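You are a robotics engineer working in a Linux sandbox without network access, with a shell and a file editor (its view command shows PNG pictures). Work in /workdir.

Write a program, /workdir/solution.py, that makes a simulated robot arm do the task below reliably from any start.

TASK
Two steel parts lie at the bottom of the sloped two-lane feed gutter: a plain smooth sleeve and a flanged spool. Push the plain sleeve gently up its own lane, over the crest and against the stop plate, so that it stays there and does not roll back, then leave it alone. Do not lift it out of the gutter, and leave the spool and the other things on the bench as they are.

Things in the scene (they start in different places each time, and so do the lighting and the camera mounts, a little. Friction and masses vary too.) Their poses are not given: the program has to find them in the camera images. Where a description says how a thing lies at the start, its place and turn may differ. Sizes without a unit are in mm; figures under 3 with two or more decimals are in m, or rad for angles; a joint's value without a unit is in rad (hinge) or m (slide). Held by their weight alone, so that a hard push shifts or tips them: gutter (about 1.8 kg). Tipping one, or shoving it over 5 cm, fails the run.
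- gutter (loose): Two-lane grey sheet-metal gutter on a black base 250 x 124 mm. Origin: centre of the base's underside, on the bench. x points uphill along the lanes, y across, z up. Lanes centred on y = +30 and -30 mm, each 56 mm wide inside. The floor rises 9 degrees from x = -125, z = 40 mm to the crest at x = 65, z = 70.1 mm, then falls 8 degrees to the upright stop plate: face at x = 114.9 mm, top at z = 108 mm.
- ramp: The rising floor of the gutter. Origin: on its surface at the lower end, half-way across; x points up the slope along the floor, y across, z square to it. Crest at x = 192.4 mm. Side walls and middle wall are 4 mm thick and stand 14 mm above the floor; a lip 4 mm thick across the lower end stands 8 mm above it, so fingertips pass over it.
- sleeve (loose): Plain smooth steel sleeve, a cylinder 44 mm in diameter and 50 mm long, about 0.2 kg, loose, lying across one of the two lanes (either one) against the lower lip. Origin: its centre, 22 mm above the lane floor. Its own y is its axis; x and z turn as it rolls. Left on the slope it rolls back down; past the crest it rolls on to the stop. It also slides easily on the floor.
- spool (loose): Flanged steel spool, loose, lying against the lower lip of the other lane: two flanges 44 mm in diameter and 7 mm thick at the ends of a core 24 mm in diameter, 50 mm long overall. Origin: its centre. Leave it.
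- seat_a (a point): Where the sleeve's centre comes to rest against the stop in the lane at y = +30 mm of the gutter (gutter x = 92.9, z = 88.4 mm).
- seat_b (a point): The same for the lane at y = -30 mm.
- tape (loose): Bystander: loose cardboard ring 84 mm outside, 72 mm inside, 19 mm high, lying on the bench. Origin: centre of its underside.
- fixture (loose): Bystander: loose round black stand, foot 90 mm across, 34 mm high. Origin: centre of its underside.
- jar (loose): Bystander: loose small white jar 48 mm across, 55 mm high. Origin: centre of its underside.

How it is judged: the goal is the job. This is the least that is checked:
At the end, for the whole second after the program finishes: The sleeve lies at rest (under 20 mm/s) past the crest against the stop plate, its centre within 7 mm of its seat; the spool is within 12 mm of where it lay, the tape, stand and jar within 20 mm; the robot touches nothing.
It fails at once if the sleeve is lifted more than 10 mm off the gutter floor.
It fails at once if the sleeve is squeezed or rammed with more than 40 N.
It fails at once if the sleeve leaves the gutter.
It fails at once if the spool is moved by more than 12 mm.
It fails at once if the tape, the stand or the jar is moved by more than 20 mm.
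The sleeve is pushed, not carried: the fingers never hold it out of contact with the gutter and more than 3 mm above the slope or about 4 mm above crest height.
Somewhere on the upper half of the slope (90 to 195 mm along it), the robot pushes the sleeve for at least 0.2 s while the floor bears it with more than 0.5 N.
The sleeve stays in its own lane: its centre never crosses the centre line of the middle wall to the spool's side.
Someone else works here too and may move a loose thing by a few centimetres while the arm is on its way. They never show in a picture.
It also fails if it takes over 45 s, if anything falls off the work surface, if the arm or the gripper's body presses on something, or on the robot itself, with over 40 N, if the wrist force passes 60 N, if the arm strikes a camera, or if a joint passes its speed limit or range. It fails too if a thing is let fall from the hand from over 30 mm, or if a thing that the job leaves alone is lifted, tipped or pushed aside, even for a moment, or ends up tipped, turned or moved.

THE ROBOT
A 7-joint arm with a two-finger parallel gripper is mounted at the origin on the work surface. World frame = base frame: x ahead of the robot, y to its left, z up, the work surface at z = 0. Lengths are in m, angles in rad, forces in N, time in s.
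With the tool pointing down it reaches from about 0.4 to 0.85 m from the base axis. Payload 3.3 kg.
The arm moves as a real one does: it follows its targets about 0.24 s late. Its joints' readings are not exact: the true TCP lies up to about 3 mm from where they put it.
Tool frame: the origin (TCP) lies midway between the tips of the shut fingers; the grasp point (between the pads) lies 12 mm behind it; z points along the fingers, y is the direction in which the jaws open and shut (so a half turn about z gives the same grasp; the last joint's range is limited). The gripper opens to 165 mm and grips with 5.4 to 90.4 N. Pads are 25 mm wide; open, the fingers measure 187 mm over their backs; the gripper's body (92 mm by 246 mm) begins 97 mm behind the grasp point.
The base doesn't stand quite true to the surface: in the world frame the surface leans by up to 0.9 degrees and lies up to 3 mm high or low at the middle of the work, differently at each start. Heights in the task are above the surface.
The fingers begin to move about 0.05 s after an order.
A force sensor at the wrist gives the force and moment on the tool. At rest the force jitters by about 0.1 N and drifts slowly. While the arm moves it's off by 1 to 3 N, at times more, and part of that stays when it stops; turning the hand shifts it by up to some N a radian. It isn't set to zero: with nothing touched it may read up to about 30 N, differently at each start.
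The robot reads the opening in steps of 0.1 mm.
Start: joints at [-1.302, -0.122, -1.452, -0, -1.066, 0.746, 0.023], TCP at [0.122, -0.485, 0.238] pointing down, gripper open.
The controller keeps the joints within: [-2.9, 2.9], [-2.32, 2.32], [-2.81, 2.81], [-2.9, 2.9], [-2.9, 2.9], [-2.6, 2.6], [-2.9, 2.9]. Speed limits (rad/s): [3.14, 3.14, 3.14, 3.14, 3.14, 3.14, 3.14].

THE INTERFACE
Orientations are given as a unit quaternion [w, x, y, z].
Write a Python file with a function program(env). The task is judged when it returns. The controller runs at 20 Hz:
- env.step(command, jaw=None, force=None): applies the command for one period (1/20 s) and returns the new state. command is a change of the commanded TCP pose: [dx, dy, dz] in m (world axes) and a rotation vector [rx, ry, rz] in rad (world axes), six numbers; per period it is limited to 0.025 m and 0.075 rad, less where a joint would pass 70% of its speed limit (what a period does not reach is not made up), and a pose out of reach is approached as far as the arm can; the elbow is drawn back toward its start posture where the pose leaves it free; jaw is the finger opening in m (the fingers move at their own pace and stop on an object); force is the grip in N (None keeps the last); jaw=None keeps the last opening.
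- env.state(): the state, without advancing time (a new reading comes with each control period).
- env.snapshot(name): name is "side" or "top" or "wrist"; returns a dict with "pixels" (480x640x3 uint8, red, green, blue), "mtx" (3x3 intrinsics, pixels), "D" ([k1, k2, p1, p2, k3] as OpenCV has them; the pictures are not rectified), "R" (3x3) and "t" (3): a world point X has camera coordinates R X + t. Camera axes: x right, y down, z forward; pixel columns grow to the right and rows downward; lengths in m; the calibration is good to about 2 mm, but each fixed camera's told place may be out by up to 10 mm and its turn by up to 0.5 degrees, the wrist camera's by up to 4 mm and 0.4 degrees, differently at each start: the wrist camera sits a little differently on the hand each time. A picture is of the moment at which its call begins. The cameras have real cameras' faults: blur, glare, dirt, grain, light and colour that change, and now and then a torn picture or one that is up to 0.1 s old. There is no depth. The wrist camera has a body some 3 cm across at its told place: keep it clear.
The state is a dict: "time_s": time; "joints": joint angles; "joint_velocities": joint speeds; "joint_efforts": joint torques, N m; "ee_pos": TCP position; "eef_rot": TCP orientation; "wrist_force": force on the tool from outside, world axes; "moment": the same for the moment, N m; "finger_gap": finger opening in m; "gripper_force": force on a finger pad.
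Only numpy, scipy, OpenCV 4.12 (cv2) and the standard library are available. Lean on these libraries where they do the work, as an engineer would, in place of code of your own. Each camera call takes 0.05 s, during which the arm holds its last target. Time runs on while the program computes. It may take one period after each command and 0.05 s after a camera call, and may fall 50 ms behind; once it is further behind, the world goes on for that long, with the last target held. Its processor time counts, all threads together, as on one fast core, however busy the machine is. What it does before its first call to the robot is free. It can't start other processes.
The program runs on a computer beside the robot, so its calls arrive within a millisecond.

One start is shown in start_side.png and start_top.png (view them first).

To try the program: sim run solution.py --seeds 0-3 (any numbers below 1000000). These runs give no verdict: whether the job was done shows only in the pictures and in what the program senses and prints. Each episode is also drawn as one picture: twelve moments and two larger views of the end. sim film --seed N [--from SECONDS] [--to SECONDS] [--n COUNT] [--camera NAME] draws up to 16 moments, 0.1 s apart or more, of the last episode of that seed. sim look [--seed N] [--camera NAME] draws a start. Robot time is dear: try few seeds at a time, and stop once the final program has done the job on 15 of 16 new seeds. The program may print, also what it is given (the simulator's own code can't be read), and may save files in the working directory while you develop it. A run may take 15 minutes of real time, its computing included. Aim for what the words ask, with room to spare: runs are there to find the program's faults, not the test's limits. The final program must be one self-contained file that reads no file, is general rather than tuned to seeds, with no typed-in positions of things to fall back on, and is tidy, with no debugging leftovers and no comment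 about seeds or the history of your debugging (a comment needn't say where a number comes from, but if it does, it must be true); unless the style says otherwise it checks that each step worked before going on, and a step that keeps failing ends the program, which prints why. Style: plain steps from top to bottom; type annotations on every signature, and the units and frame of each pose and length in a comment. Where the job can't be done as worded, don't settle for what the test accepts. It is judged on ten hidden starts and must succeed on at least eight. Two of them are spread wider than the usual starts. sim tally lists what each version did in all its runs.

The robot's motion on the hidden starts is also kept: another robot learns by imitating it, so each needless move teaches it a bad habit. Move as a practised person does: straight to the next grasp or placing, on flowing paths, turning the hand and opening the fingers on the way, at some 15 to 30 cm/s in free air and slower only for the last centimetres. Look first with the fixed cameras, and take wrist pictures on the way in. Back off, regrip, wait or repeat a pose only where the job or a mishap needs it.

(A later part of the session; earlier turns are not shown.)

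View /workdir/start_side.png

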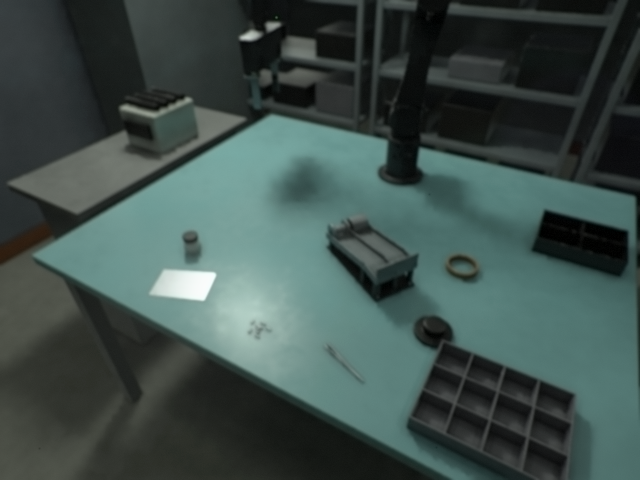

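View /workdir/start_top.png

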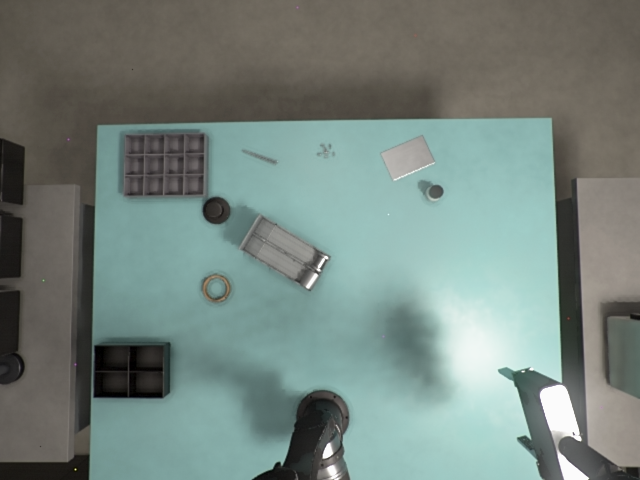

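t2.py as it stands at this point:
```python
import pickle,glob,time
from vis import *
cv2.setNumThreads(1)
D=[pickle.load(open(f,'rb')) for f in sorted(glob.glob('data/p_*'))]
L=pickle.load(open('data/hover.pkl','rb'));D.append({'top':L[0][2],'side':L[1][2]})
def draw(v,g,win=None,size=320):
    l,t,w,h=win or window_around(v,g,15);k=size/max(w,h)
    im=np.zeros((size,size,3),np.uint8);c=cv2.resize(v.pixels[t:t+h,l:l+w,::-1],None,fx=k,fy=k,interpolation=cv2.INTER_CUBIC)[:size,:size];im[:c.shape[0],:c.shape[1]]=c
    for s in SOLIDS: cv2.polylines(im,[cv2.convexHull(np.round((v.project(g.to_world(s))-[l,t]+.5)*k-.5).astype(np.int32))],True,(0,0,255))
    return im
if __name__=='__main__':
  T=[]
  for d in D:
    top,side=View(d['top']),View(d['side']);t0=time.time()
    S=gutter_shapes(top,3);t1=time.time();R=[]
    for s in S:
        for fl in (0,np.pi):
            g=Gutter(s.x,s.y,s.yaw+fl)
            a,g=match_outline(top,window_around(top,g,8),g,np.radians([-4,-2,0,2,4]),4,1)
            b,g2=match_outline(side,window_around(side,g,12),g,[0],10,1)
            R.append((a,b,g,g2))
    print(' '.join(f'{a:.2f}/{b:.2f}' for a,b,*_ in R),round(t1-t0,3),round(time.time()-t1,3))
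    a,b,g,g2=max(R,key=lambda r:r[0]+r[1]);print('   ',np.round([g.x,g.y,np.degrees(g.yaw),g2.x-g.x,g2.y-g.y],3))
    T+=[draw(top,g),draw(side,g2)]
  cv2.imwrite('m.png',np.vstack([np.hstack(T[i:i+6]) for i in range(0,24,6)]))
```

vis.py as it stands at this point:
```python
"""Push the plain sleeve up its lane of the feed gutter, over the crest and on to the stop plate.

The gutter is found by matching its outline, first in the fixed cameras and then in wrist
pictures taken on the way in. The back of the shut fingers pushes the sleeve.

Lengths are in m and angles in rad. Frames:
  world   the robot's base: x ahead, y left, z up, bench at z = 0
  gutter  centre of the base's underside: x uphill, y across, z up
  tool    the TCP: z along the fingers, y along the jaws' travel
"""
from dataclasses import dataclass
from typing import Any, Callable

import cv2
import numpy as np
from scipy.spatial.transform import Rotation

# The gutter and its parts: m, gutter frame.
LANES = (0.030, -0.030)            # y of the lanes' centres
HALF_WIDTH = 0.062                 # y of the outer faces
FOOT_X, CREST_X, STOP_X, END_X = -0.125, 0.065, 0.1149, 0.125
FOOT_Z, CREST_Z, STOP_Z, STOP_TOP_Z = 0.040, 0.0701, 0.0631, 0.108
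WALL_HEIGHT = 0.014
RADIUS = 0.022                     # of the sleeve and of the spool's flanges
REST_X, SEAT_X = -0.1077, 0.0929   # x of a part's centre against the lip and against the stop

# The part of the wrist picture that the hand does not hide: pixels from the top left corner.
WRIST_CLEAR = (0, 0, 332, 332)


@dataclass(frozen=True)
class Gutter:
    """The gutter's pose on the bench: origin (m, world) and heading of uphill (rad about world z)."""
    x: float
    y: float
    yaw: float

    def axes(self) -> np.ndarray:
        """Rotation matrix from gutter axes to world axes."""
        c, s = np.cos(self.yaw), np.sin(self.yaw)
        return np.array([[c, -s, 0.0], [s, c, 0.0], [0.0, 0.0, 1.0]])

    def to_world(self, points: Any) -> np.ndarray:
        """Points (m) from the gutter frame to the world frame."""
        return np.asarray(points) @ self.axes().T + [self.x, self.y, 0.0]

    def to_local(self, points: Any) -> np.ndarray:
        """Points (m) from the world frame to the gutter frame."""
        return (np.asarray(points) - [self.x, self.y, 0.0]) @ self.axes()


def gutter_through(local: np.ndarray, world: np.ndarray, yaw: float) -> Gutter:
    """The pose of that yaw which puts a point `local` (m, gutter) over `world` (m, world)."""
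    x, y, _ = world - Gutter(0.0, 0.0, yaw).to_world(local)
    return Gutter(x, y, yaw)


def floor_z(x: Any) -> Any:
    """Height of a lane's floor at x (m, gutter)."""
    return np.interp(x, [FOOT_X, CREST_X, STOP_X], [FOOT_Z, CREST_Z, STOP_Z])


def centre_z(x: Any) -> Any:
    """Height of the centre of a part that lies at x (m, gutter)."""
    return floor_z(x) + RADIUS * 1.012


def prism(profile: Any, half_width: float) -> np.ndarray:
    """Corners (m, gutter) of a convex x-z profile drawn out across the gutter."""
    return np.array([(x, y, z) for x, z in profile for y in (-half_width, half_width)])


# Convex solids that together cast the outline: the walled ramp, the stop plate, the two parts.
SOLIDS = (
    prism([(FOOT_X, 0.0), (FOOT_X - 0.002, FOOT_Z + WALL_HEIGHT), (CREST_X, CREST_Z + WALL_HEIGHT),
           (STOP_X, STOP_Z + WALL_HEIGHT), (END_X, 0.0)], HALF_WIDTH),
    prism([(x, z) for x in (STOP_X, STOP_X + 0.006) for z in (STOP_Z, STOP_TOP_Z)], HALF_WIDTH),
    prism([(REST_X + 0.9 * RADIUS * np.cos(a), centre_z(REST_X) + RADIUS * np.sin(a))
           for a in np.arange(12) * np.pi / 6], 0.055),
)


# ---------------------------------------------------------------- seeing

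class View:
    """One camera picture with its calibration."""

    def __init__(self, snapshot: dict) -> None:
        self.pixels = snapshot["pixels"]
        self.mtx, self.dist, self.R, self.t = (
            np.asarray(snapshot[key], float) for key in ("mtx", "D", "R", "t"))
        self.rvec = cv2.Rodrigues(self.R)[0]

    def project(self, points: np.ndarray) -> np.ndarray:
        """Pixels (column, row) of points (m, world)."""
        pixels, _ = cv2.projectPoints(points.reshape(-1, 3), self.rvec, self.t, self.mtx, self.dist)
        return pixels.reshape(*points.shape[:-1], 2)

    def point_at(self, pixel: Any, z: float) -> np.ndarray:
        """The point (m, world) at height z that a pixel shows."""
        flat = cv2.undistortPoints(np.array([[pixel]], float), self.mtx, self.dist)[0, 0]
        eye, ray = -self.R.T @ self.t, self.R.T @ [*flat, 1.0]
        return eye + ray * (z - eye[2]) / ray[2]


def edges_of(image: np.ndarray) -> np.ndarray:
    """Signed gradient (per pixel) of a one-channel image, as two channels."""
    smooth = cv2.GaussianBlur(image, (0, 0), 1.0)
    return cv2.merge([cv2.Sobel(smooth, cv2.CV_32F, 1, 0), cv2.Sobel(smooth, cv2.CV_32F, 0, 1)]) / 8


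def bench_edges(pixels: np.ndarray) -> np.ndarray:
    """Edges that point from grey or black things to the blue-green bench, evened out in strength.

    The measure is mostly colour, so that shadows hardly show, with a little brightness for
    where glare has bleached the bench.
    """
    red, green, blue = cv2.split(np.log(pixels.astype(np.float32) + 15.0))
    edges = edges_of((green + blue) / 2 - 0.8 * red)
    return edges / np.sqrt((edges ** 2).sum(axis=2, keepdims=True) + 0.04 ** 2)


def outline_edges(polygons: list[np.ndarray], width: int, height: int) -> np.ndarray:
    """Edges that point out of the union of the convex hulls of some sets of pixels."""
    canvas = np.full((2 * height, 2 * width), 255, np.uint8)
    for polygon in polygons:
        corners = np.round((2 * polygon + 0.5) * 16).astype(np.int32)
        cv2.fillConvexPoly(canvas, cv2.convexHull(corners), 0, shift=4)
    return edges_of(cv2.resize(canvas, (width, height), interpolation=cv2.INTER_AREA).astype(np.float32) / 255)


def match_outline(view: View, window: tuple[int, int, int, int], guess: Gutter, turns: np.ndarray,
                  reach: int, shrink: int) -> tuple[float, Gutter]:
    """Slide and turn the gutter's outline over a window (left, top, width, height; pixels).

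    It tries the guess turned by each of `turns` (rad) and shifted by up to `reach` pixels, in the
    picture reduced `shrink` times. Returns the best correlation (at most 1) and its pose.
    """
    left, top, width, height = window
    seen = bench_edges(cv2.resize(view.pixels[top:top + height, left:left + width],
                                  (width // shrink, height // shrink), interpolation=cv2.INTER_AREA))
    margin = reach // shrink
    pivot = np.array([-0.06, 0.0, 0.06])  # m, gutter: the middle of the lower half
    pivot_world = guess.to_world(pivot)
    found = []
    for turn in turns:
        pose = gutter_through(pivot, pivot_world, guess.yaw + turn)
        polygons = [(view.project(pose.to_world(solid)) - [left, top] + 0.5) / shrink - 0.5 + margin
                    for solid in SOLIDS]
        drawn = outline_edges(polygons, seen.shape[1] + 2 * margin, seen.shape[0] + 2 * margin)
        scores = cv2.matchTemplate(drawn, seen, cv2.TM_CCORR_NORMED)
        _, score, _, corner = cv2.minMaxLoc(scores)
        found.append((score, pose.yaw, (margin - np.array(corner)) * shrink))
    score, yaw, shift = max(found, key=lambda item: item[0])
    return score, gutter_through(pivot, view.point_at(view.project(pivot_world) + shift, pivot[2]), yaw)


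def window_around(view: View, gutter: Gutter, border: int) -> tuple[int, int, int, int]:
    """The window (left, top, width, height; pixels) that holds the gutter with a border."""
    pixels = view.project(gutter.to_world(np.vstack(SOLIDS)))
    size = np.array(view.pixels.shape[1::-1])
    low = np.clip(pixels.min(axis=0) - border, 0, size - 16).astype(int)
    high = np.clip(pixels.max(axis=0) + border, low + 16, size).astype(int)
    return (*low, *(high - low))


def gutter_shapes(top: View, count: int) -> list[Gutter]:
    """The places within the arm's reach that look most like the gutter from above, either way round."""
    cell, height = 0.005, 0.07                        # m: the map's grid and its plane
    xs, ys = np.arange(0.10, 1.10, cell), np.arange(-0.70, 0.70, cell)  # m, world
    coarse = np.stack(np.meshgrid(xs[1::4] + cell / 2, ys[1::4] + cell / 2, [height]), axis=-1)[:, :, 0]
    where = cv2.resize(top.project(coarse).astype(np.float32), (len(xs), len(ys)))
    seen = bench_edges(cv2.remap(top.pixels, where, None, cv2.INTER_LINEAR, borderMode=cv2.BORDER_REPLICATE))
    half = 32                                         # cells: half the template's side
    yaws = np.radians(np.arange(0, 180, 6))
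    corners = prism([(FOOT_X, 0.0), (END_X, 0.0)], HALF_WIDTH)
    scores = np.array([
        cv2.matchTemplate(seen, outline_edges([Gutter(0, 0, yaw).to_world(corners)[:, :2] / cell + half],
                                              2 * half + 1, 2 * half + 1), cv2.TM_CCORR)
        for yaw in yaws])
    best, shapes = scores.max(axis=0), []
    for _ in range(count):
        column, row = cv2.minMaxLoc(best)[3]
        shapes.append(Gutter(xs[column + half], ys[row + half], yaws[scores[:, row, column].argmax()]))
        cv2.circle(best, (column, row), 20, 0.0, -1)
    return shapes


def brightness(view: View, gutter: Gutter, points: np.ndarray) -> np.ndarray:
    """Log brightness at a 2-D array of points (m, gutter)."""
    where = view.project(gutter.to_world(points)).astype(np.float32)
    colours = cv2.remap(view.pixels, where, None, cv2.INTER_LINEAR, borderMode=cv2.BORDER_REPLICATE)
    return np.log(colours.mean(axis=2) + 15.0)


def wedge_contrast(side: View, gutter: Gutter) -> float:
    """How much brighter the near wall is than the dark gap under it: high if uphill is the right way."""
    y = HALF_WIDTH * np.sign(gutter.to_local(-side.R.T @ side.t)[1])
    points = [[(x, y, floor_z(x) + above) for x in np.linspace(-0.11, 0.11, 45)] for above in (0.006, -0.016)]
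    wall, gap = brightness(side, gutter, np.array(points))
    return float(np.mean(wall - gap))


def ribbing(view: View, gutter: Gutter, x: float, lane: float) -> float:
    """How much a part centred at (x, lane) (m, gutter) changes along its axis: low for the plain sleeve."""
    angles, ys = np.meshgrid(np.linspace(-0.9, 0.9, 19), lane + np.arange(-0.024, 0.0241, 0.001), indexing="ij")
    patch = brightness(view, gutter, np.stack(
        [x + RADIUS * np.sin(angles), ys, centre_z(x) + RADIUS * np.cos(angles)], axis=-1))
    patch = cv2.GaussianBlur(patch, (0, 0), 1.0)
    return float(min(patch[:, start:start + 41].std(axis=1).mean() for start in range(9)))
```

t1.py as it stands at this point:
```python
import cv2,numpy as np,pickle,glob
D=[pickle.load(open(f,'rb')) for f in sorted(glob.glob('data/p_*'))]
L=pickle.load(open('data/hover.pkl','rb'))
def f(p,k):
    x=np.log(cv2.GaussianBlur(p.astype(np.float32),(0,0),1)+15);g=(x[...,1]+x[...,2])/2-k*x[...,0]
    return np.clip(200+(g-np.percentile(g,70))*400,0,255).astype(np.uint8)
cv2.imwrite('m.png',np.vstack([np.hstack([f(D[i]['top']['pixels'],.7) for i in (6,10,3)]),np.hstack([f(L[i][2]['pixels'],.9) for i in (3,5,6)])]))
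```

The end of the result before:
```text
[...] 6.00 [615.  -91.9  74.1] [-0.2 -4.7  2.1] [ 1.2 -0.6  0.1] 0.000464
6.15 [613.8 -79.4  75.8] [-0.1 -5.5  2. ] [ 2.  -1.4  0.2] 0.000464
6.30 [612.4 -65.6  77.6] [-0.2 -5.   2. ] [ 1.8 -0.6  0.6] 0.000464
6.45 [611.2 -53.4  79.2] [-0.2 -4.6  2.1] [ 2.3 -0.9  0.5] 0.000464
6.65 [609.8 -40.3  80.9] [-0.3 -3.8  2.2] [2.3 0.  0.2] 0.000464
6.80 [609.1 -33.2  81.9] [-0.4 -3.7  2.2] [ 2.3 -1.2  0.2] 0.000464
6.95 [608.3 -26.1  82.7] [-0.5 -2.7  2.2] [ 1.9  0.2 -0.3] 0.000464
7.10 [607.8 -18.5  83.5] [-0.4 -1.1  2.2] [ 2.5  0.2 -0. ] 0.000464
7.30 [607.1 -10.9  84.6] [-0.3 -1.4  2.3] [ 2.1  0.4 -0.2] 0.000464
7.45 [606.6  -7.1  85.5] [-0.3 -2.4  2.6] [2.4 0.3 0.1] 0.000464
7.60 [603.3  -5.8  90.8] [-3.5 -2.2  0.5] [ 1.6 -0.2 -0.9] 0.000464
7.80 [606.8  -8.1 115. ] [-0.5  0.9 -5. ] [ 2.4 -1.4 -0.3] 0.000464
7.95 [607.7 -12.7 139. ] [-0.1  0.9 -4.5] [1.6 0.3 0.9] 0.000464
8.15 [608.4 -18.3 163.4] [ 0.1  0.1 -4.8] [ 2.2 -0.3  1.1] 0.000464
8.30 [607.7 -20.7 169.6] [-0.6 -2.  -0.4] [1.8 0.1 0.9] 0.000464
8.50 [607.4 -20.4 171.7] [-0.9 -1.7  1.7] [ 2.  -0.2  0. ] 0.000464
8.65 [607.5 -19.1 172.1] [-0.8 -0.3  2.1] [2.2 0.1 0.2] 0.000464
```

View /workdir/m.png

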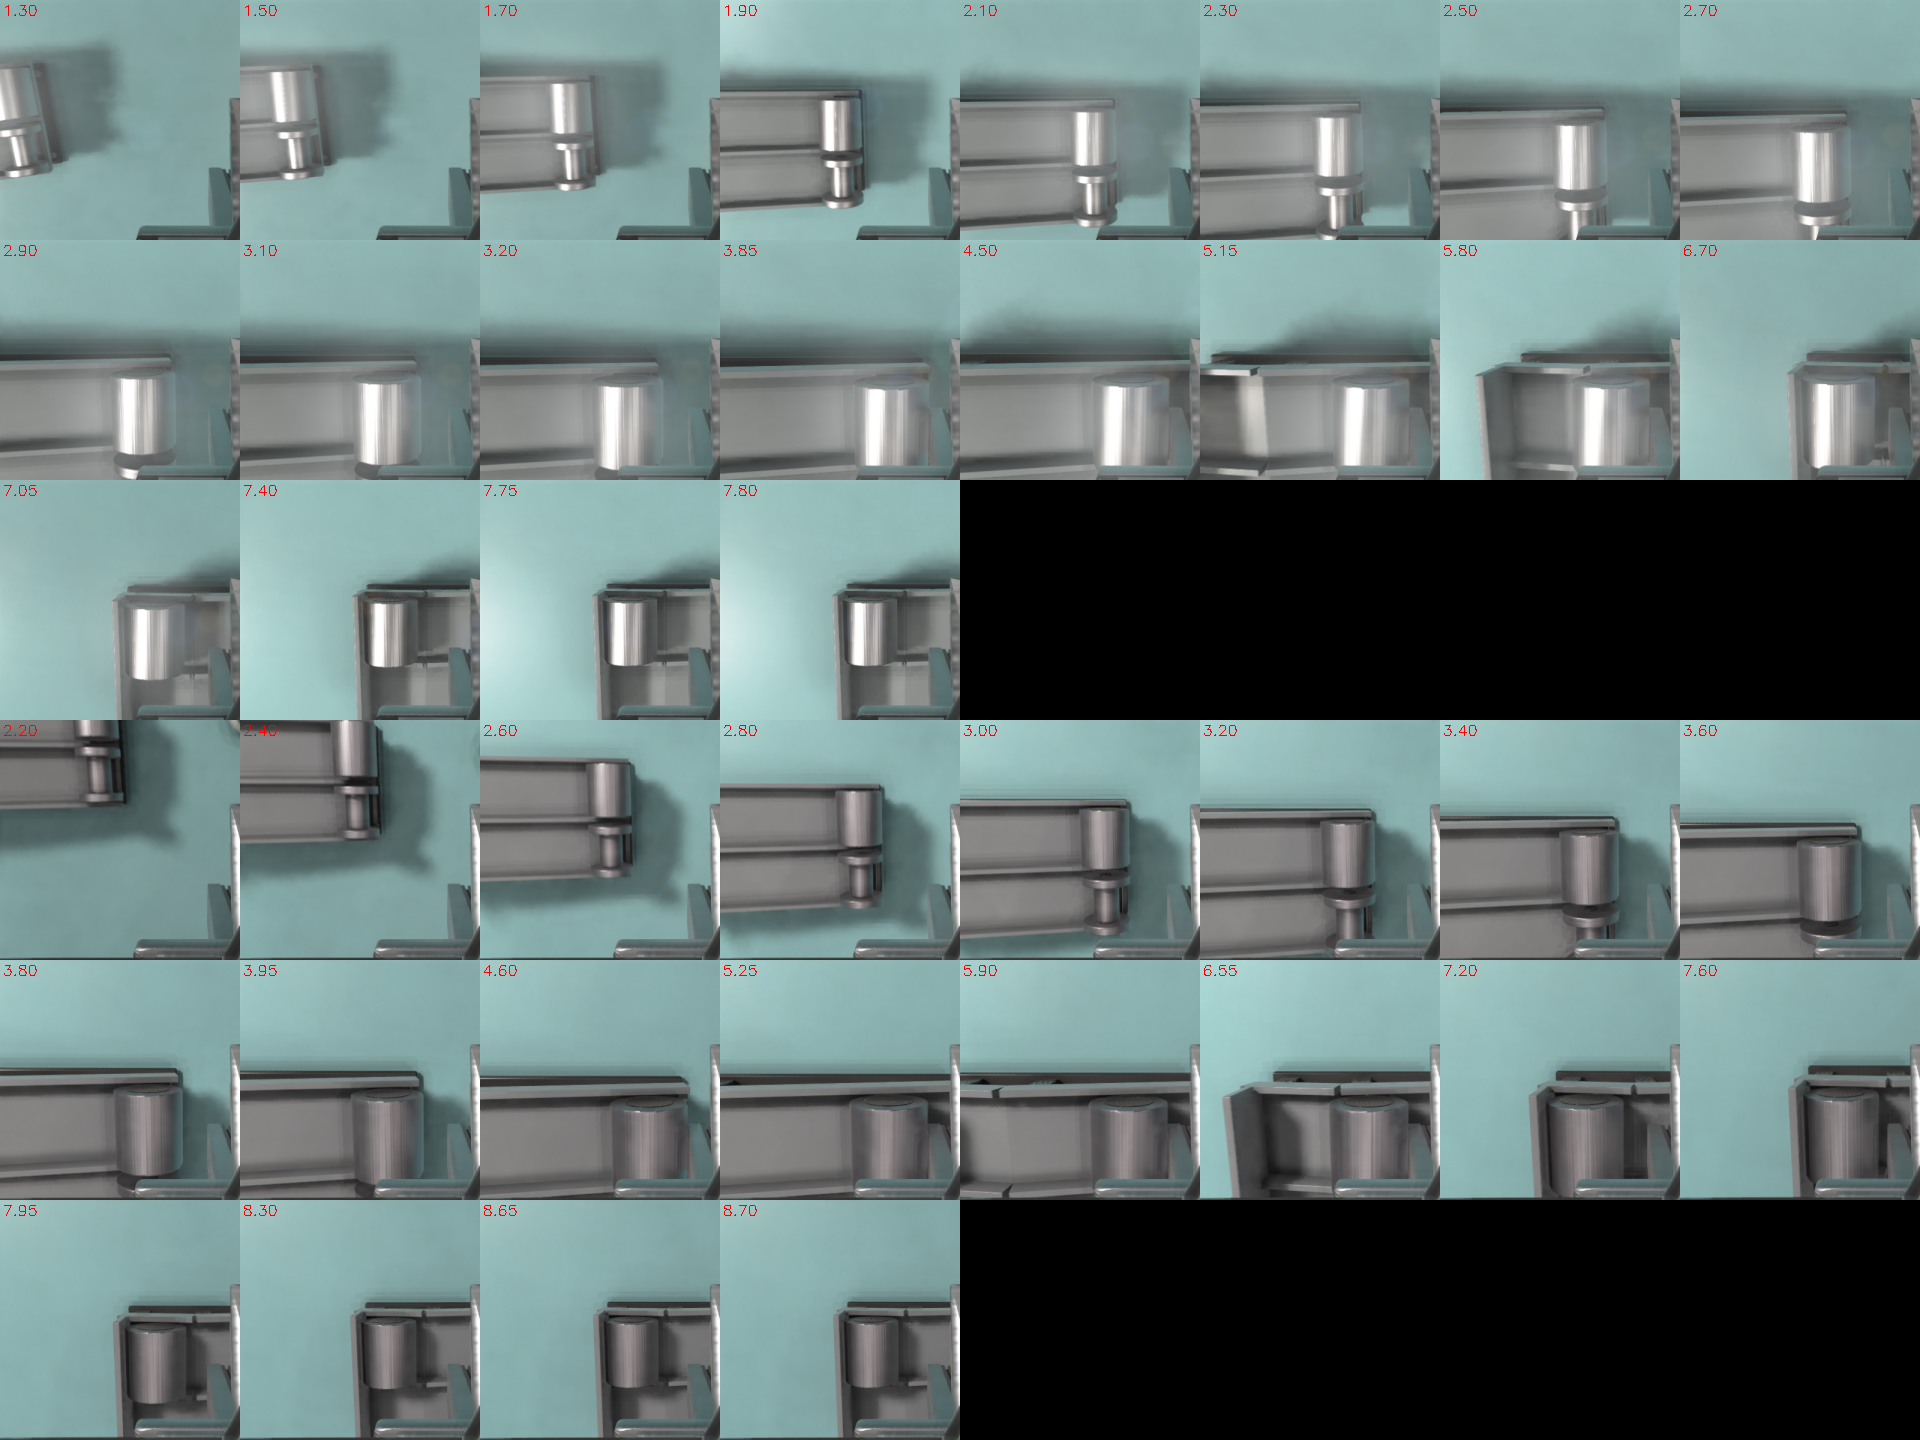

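```bash
cd /workdir; cat vis.py mot.py > cur.py; cat > t4.py <<'E'
import pickle,glob,sys
from cur import *
from t2 import draw
T=[]
for f,g,idx in zip(sorted(glob.glob('data/r_*')),[gutter_through(np.array([FOOT_X,0,0]),np.array([.3877,-.2295,0]),np.radians(61.8)),gutter_through(np.array([FOOT_X,0,0]),np.array([.5945,-.1848,0]),np.radians(95.8))],[(2,4,5),(4,6,18)]):
    W=[p for n,p,s in pickle.load(open(f,'rb')) if n=='wrist']
    for i in idx:
        v=View(W[i]);T.append(draw(v,g,WRIST_CLEAR,480));e=bench_edges(cv2.resize(v.pixels[:332,:332],(166,166),interpolation=cv2.INTER_AREA))
        T.append(cv2.resize((np.dstack([e[...,0],e[...,1],e[...,1]])*127+128).astype(np.uint8),(480,480)))
cv2.imwrite('m.png',np.vstack([np.hstack(T[i:i+4]) for i in range(0,12,4)]))
E
python t4.py
```

View /workdir/m.png

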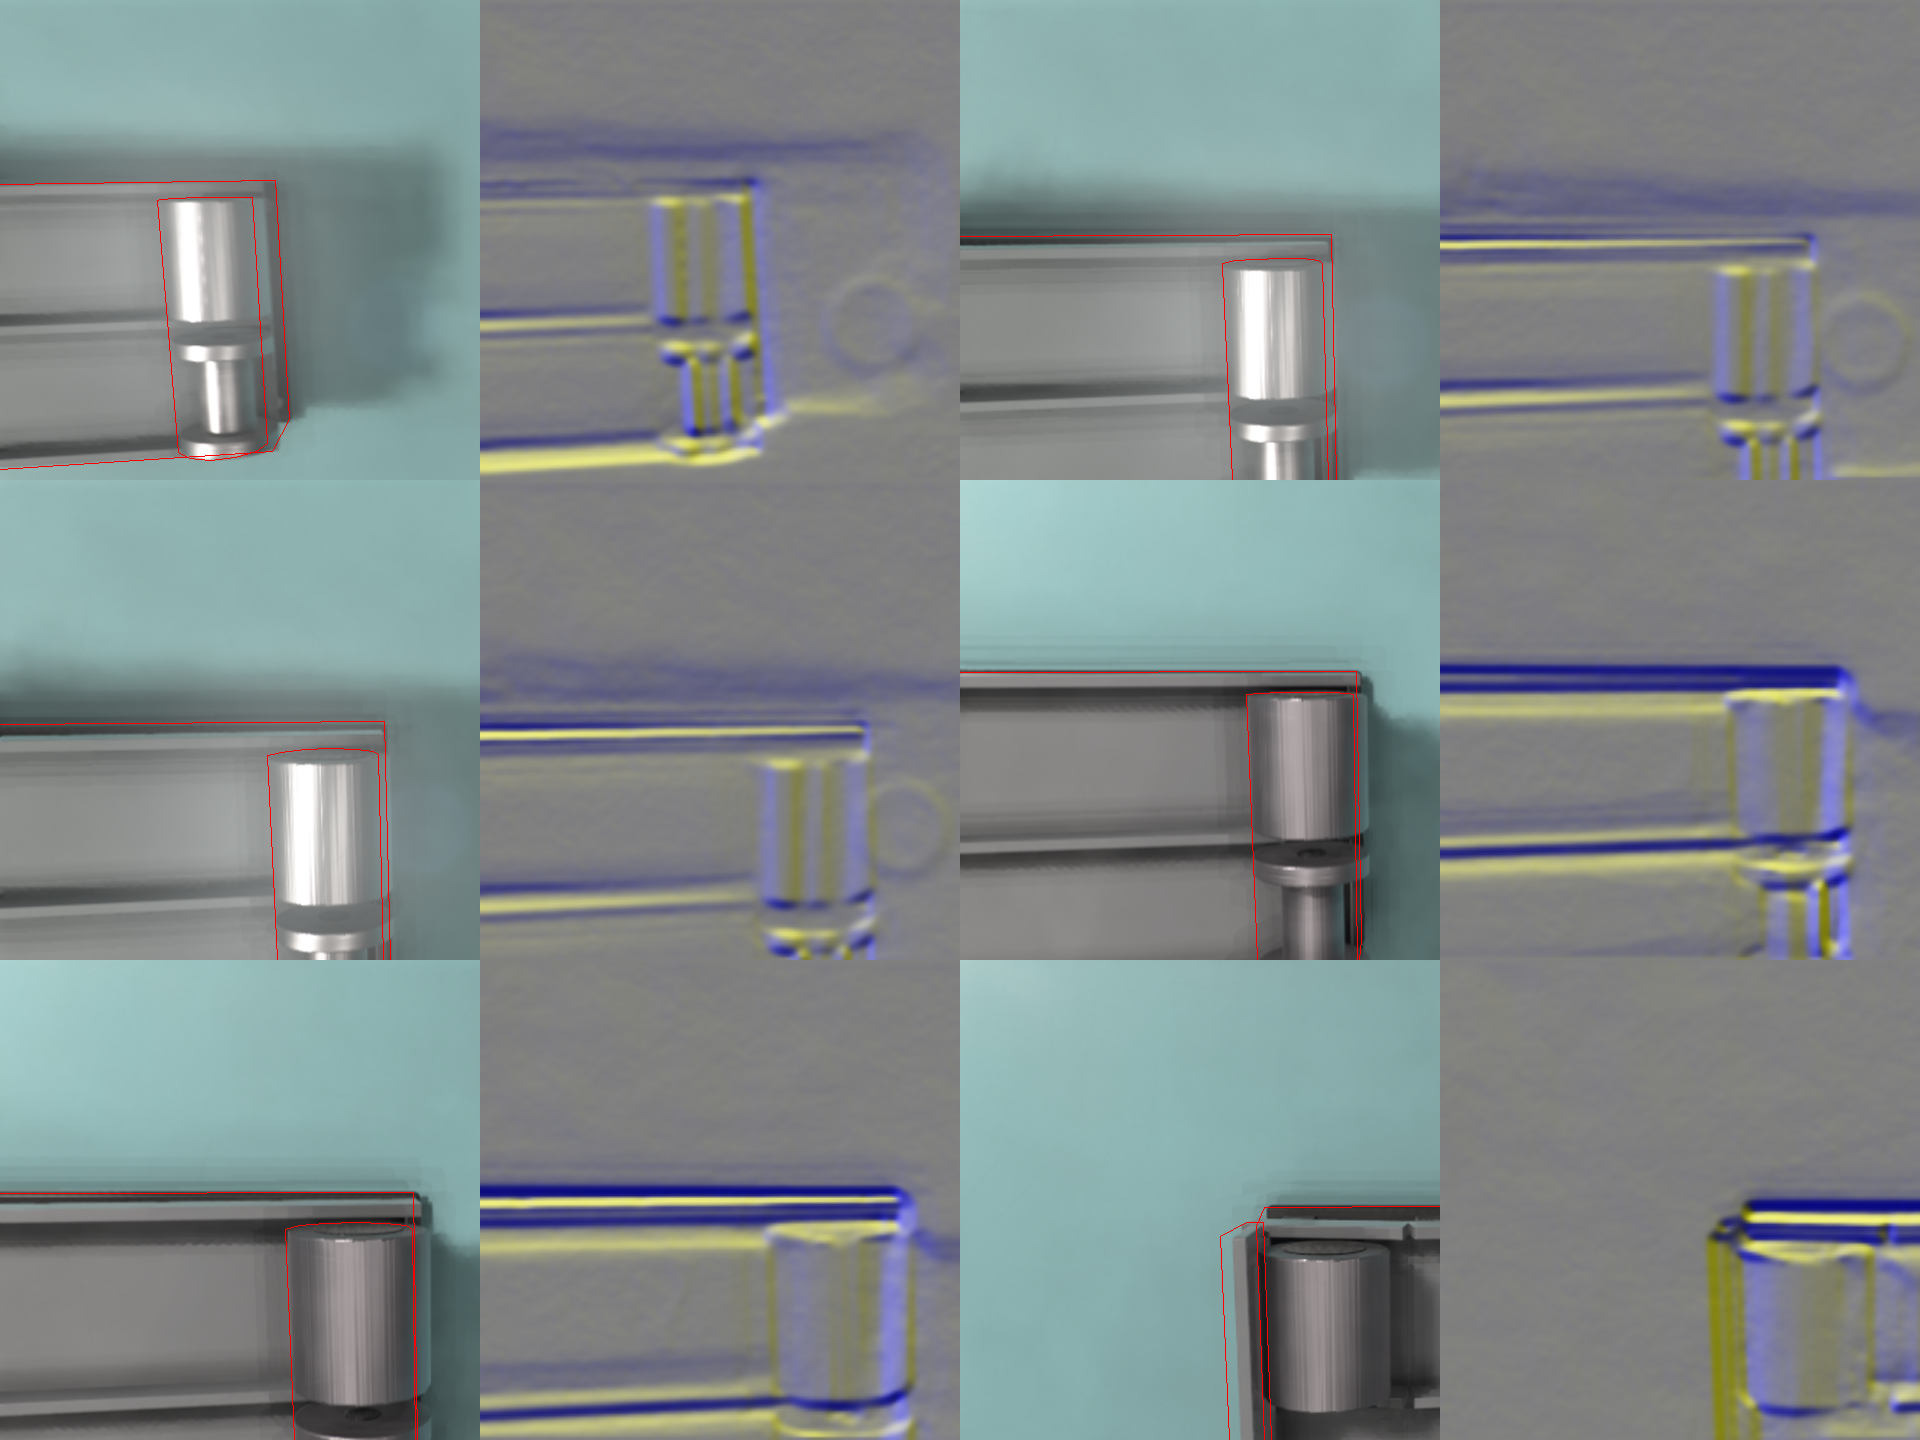

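```bash
cd /workdir; cat > solution.py <<'E'
"""Push the plain sleeve up its lane of the feed gutter, over the crest and on to the stop plate.

The gutter is found by matching a drawing of it, first in the fixed cameras and then in wrist
pictures taken on the way in. The flat back of the shut fingers pushes the sleeve.

Lengths are in m, angles in rad, forces in N and times in s. Frames:
  world   the robot's base: x ahead, y left, z up, the bench at z = 0
  gutter  the centre of its base's underside: x uphill, y across, z up
  tool    the TCP: z along the fingers, y along the jaws' travel
"""
from dataclasses import dataclass
from typing import Any, Callable

import cv2
import numpy as np
from scipy.spatial.transform import Rotation

# The gutter and its parts (m, gutter frame).
LANES = (0.030, -0.030)           # y of the lanes' centres
HALF_WIDTH = 0.062                # y of the outer faces
FOOT_X, CREST_X, STOP_X, END_X = -0.125, 0.065, 0.1149, 0.125
FOOT_Z, CREST_Z, STOP_Z, STOP_TOP_Z = 0.040, 0.0701, 0.0631, 0.108
WALL_HEIGHT, SHEET = 0.014, 0.004
RADIUS, HALF_LENGTH = 0.022, 0.025  # of either part
REST_X, SEAT_X = -0.1077, 0.0929  # x of a part's centre against the lip and against the stop

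# The hand's path (m, gutter frame). The hand points down, with tool y uphill.
FINGER_BACK = 0.011               # from the TCP to the pushing face
ENTRY_X = REST_X - RADIUS - FINGER_BACK - 0.016   # comes down well behind the sleeve
FINISH_X = SEAT_X - RADIUS - FINGER_BACK - 0.006  # ends just short of squeezing it
ENTRY_Z = FOOT_Z + 0.018          # over the lip, under the sleeve's axis
FINISH_Z = CREST_Z + 0.014
CRUISE_Z, UNSURE_Z = 0.24, 0.16   # height of travel; lowest height without a sure fix
LOOKOUT = (-0.22, 0.025, 0.26)    # from here the wrist camera sees widely round the lower end

PERIOD, LAG = 0.05, 0.24          # s: of the controller; of the arm behind its target
FORCE_LIMIT = 6.0                 # N: rolling the sleeve takes about one

Window = tuple[int, int, int, int]      # left, top, width, height (pixels)
WRIST_CLEAR: Window = (0, 0, 332, 332)  # the part of the wrist picture that the hand does not hide


class Failure(Exception):
    """A step that did not work."""


# ------------------------------------------------------------------ the gutter's shape

@dataclass(frozen=True)
class Gutter:
    """The gutter's pose: its origin (m, world) and the heading of uphill (rad about world z)."""
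    x: float
    y: float
    yaw: float

    def axes(self) -> np.ndarray:
        """The rotation matrix from gutter axes to world axes."""
        c, s = np.cos(self.yaw), np.sin(self.yaw)
        return np.array([[c, -s, 0.0], [s, c, 0.0], [0.0, 0.0, 1.0]])

    def to_world(self, points: Any) -> np.ndarray:
        """Points (m) from the gutter frame to the world frame."""
        return np.asarray(points) @ self.axes().T + [self.x, self.y, 0.0]

    def to_local(self, points: Any) -> np.ndarray:
        """Points (m) from the world frame to the gutter frame."""
        return (np.asarray(points) - [self.x, self.y, 0.0]) @ self.axes()

    def agrees(self, other: "Gutter | None") -> bool:
        """Whether another pose has the lower end within 7 mm and the heading within 3 degrees."""
        foot = [FOOT_X, 0.0, 0.0]  # m, gutter
        return (other is not None and abs(self.yaw - other.yaw) < np.radians(3)
                and bool(np.linalg.norm(self.to_world(foot) - other.to_world(foot)) < 0.007))


def gutter_through(local: np.ndarray, world: np.ndarray, yaw: float) -> Gutter:
    """The pose of that yaw (rad) which puts `local` (m, gutter) over `world` (m, world)."""
    x, y, _ = world - Gutter(0.0, 0.0, yaw).to_world(local)
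    return Gutter(x, y, yaw)


def floor_z(x: Any) -> Any:
    """The height of a lane's floor at x (m, gutter)."""
    return np.interp(x, [FOOT_X, CREST_X, STOP_X], [FOOT_Z, CREST_Z, STOP_Z])


def centre_z(x: float) -> float:
    """The height of the centre of a part that lies at x (m, gutter)."""
    return floor_z(x) + RADIUS / np.cos(np.radians(9))


def prism(profile: Any, y: float, half_width: float) -> np.ndarray:
    """The corners of a convex x-z profile drawn out to either side of y (m, gutter)."""
    return np.array([(x, y + side * half_width, z) for x, z in profile for side in (-1, 1)])


def circle(x: float, squash: float = 1.0) -> list[tuple[float, float]]:
    """The x-z profile (m, gutter) of a part that lies at x, narrowed along x by `squash`."""
    return [(x + squash * RADIUS * np.cos(a), centre_z(x) + RADIUS * np.sin(a))
            for a in np.arange(16) * np.pi / 8]


# Convex solids (m, gutter frame). The steel parts mirror the bench at their sides, so they look
# narrower in colour than they are.
RISE = [(FOOT_X - 0.002, FOOT_Z + WALL_HEIGHT), (CREST_X, CREST_Z + WALL_HEIGHT)]
FALL = [RISE[1], (STOP_X, STOP_Z + WALL_HEIGHT)]
STOP_PLATE = prism([(x, z) for x in (STOP_X, STOP_X + SHEET) for z in (STOP_Z, STOP_TOP_Z)], 0.0, HALF_WIDTH)
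BASE = prism([(x, z) for x in (FOOT_X, END_X) for z in (0.0, SHEET)], 0.0, HALF_WIDTH)
PARTS = prism(circle(REST_X, 0.75), 0.0, LANES[0] + HALF_LENGTH)
WHOLE = [np.vstack([BASE, prism(RISE + FALL, 0.0, HALF_WIDTH)]), STOP_PLATE, PARTS]
OUTLINE_NEARBY = [BASE, prism(RISE + FALL, 0.0, HALF_WIDTH), STOP_PLATE, PARTS]
WALL_TOPS = [prism(run, y, SHEET / 2) for run in (RISE, FALL) for y in (-0.060, 0.0, 0.060)]
CYLINDERS = [prism(circle(REST_X), lane, HALF_LENGTH) for lane in LANES]


# ------------------------------------------------------------------ seeing

class View:
    """One camera picture with its calibration."""

    def __init__(self, snapshot: dict) -> None:
        self.pixels = snapshot["pixels"]
        self.mtx, self.dist, self.R, self.t = (np.asarray(snapshot[key], float) for key in ("mtx", "D", "R", "t"))
        self.rvec = cv2.Rodrigues(self.R)[0]
        self.eye = -self.R.T @ self.t  # m, world

    def project(self, points: np.ndarray) -> np.ndarray:
        """The pixels (column, row) of points (m, world)."""
        pixels, _ = cv2.projectPoints(points.reshape(-1, 3), self.rvec, self.t, self.mtx, self.dist)
        return pixels.reshape(*points.shape[:-1], 2)

    def point_at(self, pixel: np.ndarray, z: float) -> np.ndarray:
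        """The point (m, world) at height z that a pixel shows."""
        flat = cv2.undistortPoints(pixel.reshape(1, 1, 2), self.mtx, self.dist)[0, 0]
        ray = self.R.T @ [*flat, 1.0]
        return self.eye + ray * (z - self.eye[2]) / ray[2]

    def brightness(self, points: np.ndarray) -> np.ndarray:
        """The log brightness at a two-dimensional array of points (m, world)."""
        where = self.project(points).astype(np.float32)
        colours = cv2.remap(self.pixels, where, None, cv2.INTER_LINEAR, borderMode=cv2.BORDER_REPLICATE)
        return np.log(colours.mean(axis=2) + 15.0)

    def window_around(self, points: np.ndarray, border: int) -> Window:
        """The window that holds some points (m, world) with a border (pixels)."""
        pixels, size = self.project(points), np.array(self.pixels.shape[1::-1])
        low = np.clip(pixels.min(axis=0) - border, 0, size - 16).astype(int)
        high = np.clip(pixels.max(axis=0) + border, low + 16, size).astype(int)
        return (*low, *(high - low))


def edges(image: np.ndarray, knee: float) -> tuple[np.ndarray, np.ndarray]:
    """The x and y gradients of a one-channel image; those above `knee` all count about as 1."""
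    smooth = cv2.GaussianBlur(image, (0, 0), 1.0)
    dx, dy = (cv2.Sobel(smooth, cv2.CV_32F, *order, scale=1 / 8) for order in ((1, 0), (0, 1)))
    size = cv2.sqrt(dx * dx + dy * dy + knee ** 2)
    return dx / size, dy / size


def lines(image: np.ndarray, knee: float) -> tuple[np.ndarray, np.ndarray]:
    """Like `edges`, but with the angle doubled, so that it does not matter which side is brighter."""
    dx, dy = edges(image, knee)
    return dx * dx - dy * dy, 2 * dx * dy


def bench_colour(pixels: np.ndarray, red_weight: float) -> np.ndarray:
    """High on the blue-green bench, low on grey and black things.

    With a `red_weight` of 1 it is colour alone and shadows do not show; with less, brightness
    counts too, which helps where glare has bleached the bench.
    """
    red, green, blue = cv2.split(cv2.log(pixels.astype(np.float32) + 15.0))
    return (green + blue) / 2 - red_weight * red


def draw(polygons: list[np.ndarray], shape: tuple[int, int], shades: Any = None) -> np.ndarray:
    """A picture, 1 outside and 0 (or their `shades`) inside the convex hulls of sets of pixels."""
    canvas = np.full((2 * shape[0], 2 * shape[1]), 255, np.uint8)
    for polygon, shade in zip(polygons, shades or [0.0] * len(polygons)):
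        corners = np.round((2 * polygon + 0.5) * 16).astype(np.int32)
        cv2.fillConvexPoly(canvas, cv2.convexHull(corners), 255 * shade, shift=4)
    return cv2.resize(canvas, shape[::-1], interpolation=cv2.INTER_AREA).astype(np.float32) / 255


@dataclass(frozen=True)
class Model:
    """What to look for, as convex solids (m, gutter frame)."""
    outline: list[np.ndarray]  # stand out in colour from the bench
    details: list[np.ndarray]  # only have edges in brightness
    pivot: np.ndarray          # the point that the search turns about (m, gutter)
    red_weight: float          # see bench_colour


FROM_AFAR = Model(WHOLE, [], np.array([0.0, 0.0, 0.06]), 0.8)
FROM_NEARBY = Model(OUTLINE_NEARBY, WALL_TOPS + CYLINDERS, np.array([-0.08, 0.0, 0.06]), 0.95)


def match(view: View, window: Window, model: Model, guess: Gutter, turns: Any,
          reach: int, shrink: int) -> tuple[float, Gutter]:
    """Slide and turn a drawing of the model over a window; return the best correlation and pose.

    It tries the guess turned by each of `turns` (degrees) and shifted by up to `reach` pixels,
    in the picture reduced `shrink` times.
    """
    left, top, width, height = window
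    pixels = cv2.resize(view.pixels[top:top + height, left:left + width],
                        (width // shrink, height // shrink), interpolation=cv2.INTER_AREA)
    seen = []
    if model.outline:
        seen += edges(bench_colour(pixels, model.red_weight), 0.04)
    if model.details:
        seen += lines(np.log(pixels.mean(axis=2, dtype=np.float32) + 15.0), 0.04)
    seen = cv2.merge(seen)

    margin = reach // shrink
    shape = (seen.shape[0] + 2 * margin, seen.shape[1] + 2 * margin)
    pivot = guess.to_world(model.pivot)  # m, world
    solids = model.outline + model.details
    corners, cuts = np.vstack(solids), np.cumsum([len(solid) for solid in solids])[:-1]
    found = []
    for turn in np.radians(turns):
        pose = gutter_through(model.pivot, pivot, guess.yaw + turn)
        polygons = np.split((view.project(pose.to_world(corners)) - [left, top] + 0.5) / shrink - 0.5 + margin, cuts)
        drawn = []
        if model.outline:
            drawn += edges(draw(polygons[:len(model.outline)], shape), 0.3)
        if model.details:
            drawn += lines(draw(polygons[len(model.outline):], shape), 0.2)
        _, score, _, place = cv2.minMaxLoc(cv2.matchTemplate(cv2.merge(drawn), seen, cv2.TM_CCORR_NORMED))
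        found.append((score, pose.yaw, (margin - np.array(place)) * shrink))
    score, yaw, shift = max(found, key=lambda item: item[0])
    return score, gutter_through(model.pivot, view.point_at(view.project(pivot) + shift, pivot[2]), yaw)


def gutter_shapes(top: View, count: int) -> list[Gutter]:
    """The places on the bench that look most like the gutter from above, either way round."""
    cell, height = 0.005, 0.07  # m: the grid of a map of the bench, and its plane (world z)
    xs, ys = np.arange(0.10, 1.10, cell), np.arange(-0.70, 0.70, cell)  # m, world
    sparse = np.stack(np.meshgrid(xs[1::4] + cell / 2, ys[1::4] + cell / 2, [height]), axis=-1)[:, :, 0]
    where = cv2.resize(top.project(sparse).astype(np.float32), (len(xs), len(ys)))
    bench = cv2.remap(top.pixels, where, None, cv2.INTER_LINEAR, borderMode=cv2.BORDER_REPLICATE)
    seen = cv2.merge(edges(bench_colour(bench, FROM_AFAR.red_weight), 0.04))

    half = 32  # cells: half the side of a drawing
    yaws = np.radians(np.arange(0, 180, 6))
    drawings = [draw([Gutter(0.0, 0.0, yaw).to_world(BASE)[:, :2] / cell + half], (2 * half + 1, 2 * half + 1))
                for yaw in yaws]
    scores = np.array([cv2.matchTemplate(seen, cv2.merge(edges(drawing, 0.3)), cv2.TM_CCORR) for drawing in drawings])
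    best, shapes = scores.max(axis=0), []
    for _ in range(count):
        column, row = cv2.minMaxLoc(best)[3]
        shapes.append(Gutter(xs[column + half], ys[row + half], yaws[scores[:, row, column].argmax()]))
        cv2.circle(best, (column, row), 20, 0.0, -1)
    return shapes


def wedge_contrast(side: View, gutter: Gutter) -> float:
    """How much brighter the near wall is than the dark gap under it: high if uphill is the right way."""
    y = HALF_WIDTH * np.sign(gutter.to_local(side.eye)[1])  # m, gutter
    points = [[(x, y, floor_z(x) + above) for x in np.linspace(-0.11, 0.11, 45)] for above in (0.006, -0.016)]
    wall, gap = side.brightness(gutter.to_world(points))
    return float(np.mean(wall - gap))


def ribbing(view: View, gutter: Gutter, lane: float) -> float:
    """How much the part at the foot of a lane (m, gutter y) changes along its axis: low for the sleeve."""
    angles, ys = np.meshgrid(np.linspace(-0.9, 0.9, 19), lane + np.linspace(-0.024, 0.024, 49), indexing="ij")
    surface = np.stack([REST_X + RADIUS * np.sin(angles), ys, centre_z(REST_X) + RADIUS * np.cos(angles)], axis=-1)
    patch = cv2.GaussianBlur(view.brightness(gutter.to_world(surface)), (0, 0), 1.0)
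    return float(min(patch[:, start:start + 41].std(axis=1).mean() for start in range(9))) + 0.005


def in_clear(wrist: View, points: np.ndarray) -> bool:
    """Whether points (m, world) all lie in the unhidden part of a wrist picture."""
    pixels = wrist.project(points)
    return bool(np.all((pixels > 0) & (pixels < WRIST_CLEAR[2:])))


def wrist_match(wrist: View, guess: Gutter) -> tuple[float, Gutter]:
    _, rough = match(wrist, WRIST_CLEAR, FROM_NEARBY, guess, np.arange(-20, 21, 4), 128, 4)
    return match(wrist, WRIST_CLEAR, FROM_NEARBY, rough, np.arange(-3, 3.1, 1.0), 12, 2)
E
cat > t5.py <<'E'
import pickle,glob,sys,time
import solution as S
from solution import *
cv2.setNumThreads(1)
rng=np.random.default_rng(0)
F=np.array([FOOT_X,0,0])
sets=[]
for f,g in zip(sorted(glob.glob('data/r_*')),[gutter_through(F,np.array([.3877,-.2295,0]),np.radians(61.8)),gutter_through(F,np.array([.5945,-.1848,0]),np.radians(95.8))]):
    W=[p for n,p,s in pickle.load(open(f,'rb')) if n=='wrist'][:10];sets.append((g,W))
L=pickle.load(open('data/hover.pkl','rb'));sets.append((Gutter(.470,.169,2.11),[L[i][2] for i in (3,5,6)]))
def degrade(p):
    x=p['pixels'].astype(np.float32)*rng.uniform(.9,1.1,3)*rng.uniform(.6,1.35);a=rng.uniform(0,.35);x=x*(1-a)+a*200
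    x=cv2.GaussianBlur(x.astype(np.float32),(0,0),rng.uniform(.3,1.8))+rng.normal(0,rng.uniform(1,7),x.shape)
    return dict(p,pixels=np.clip(x,0,255).astype(np.uint8))
for g,W in sets:
    for p in W:
        t0=time.time();s,h=wrist_match(View(p),g);dt=time.time()-t0;o=[]
        for k in range(8):
            gg=Gutter(g.x+rng.uniform(-.035,.035),g.y+rng.uniform(-.035,.035),g.yaw+rng.uniform(-.2,.2))
            s2,h2=wrist_match(View(degrade(p)),gg);o.append(f'{s2:.2f}:{1000*np.linalg.norm(h2.to_world(F)-h.to_world(F)):<3.0f}')
        print(f'{s:.2f}',(1000*(g.to_local(h.to_world(F))-F)[:2]).round(1),np.degrees(h.yaw-g.yaw).round(1),f'{dt:.3f}',*o,sep='\t')
    print()
E
python t5.py
```

```text
0.31	[-6.6  0.2]	-1.0	0.109	0.27:0  	0.30:0  	0.29:1  	0.29:0  	0.23:6  	0.28:0  	0.27:0  	0.26:2  
0.42	[-5.1  1. ]	-1.0	0.081	0.37:1  	0.36:1  	0.39:1  	0.36:1  	0.37:1  	0.40:1  	0.40:1  	0.32:3  
0.47	[-3.9  0.8]	-1.0	0.080	0.44:0  	0.42:1  	0.42:1  	0.44:1  	0.39:2  	0.45:2  	0.44:0  	0.39:1  
0.42	[-3.7  2.1]	-1.0	0.080	0.39:2  	0.36:1  	0.40:1  	0.34:17 	0.38:1  	0.40:0  	0.35:2  	0.39:2  
0.42	[-7.1  0. ]	0.0	0.081	0.41:2  	0.38:2  	0.38:4  	0.42:0  	0.32:4  	0.35:2  	0.38:21 	0.41:0  
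0.44	[-7.6  0.1]	0.0	0.091	0.41:20 	0.44:1  	0.43:0  	0.35:23 	0.38:35 	0.41:21 	0.42:1  	0.38:2  
0.39	[-29.7   5.2]	-5.0	0.089	0.44:23 	0.39:1  	0.42:42 	0.38:3  	0.39:2  	0.37:1  	0.38:2  	0.33:2  
0.36	[-6.4  0.8]	-1.0	0.092	0.31:20 	0.37:2  	0.35:4  	0.35:18 	0.31:21 	0.33:5  	0.38:2  	0.30:1  
0.37	[-30.7  -2.4]	1.0	0.089	0.39:1  	0.40:1  	0.32:0  	0.35:1  	0.37:0  	0.39:0  	0.35:1  	0.37:1  
0.38	[-30.5  -5.9]	-1.0	0.088	0.37:0  	0.33:3  	0.36:11 	0.38:0  	0.35:4  	0.37:1  	0.40:3  	0.39:1  

0.46	[-1.3 -1.1]	0.0	0.085	0.43:2  	0.45:1  	0.38:1  	0.42:1  	0.45:2  	0.46:1  	0.42:2  	0.43:0  
0.45	[-2.5  0. ]	0.0	0.090	0.43:1  	0.40:7  	0.44:0  	0.30:60 	0.42:1  	0.41:0  	0.41:1  	0.45:1  
0.53	[-2.5 -0. ]	0.0	0.097	0.52:0  	0.52:0  	0.52:1  	0.53:0  	0.53:1  	0.53:1  	0.53:0  	0.51:1  
0.57	[-2.4  0. ]	0.0	0.080	0.57:1  	0.51:4  	0.53:1  	0.53:1  	0.56:1  	0.57:1  	0.54:1  	0.57:1  
0.50	[-35.8   3.6]	0.0	0.080	0.49:1  	0.53:1  	0.51:0  	0.49:0  	0.50:1  	0.50:2  	0.50:1  	0.50:1  
0.48	[-36.1   0.9]	-1.0	0.082	0.48:3  	0.49:1  	0.51:4  	0.51:4  	0.50:3  	0.50:2  	0.49:1  	0.51:3  
0.45	[-32.3   0.9]	-1.0	0.076	0.48:2  	0.48:1  	0.45:0  	0.46:0  	0.51:2  	0.49:2  	0.46:3  	0.48:2  
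0.49	[-2.6  0.8]	-1.0	0.082	0.45:4  	0.45:1  	0.52:2  	0.45:5  	0.49:1  	0.49:1  	0.40:30 	0.48:2  
0.48	[-3.3 -0.9]	0.0	0.079	0.44:33 	0.40:33 	0.38:15 	0.37:10 	0.43:1  	0.49:0  	0.41:84 	0.43:33 
0.49	[-2.3  0.8]	-1.0	0.081	0.41:30 	0.47:3  	0.48:3  	0.47:3  	0.49:2  	0.48:0  	0.45:1  	0.41:30 

0.54	[-23.5   0.5]	0.0	0.079	0.52:2  	0.54:2  	0.52:1  	0.52:14 	0.53:7  	0.53:1  	0.53:2  	0.49:1  
0.46	[-10.4   1.5]	-1.0	0.083	0.46:1  	0.38:22 	0.49:2  	0.46:2  	0.49:9  	0.46:3  	0.47:1  	0.37:22 
0.32	[-7.5  0.6]	0.0	0.082	0.29:28 	0.32:54 	0.36:4  	0.36:8  	0.36:3  	0.33:7  	0.36:4  	0.33:7
```

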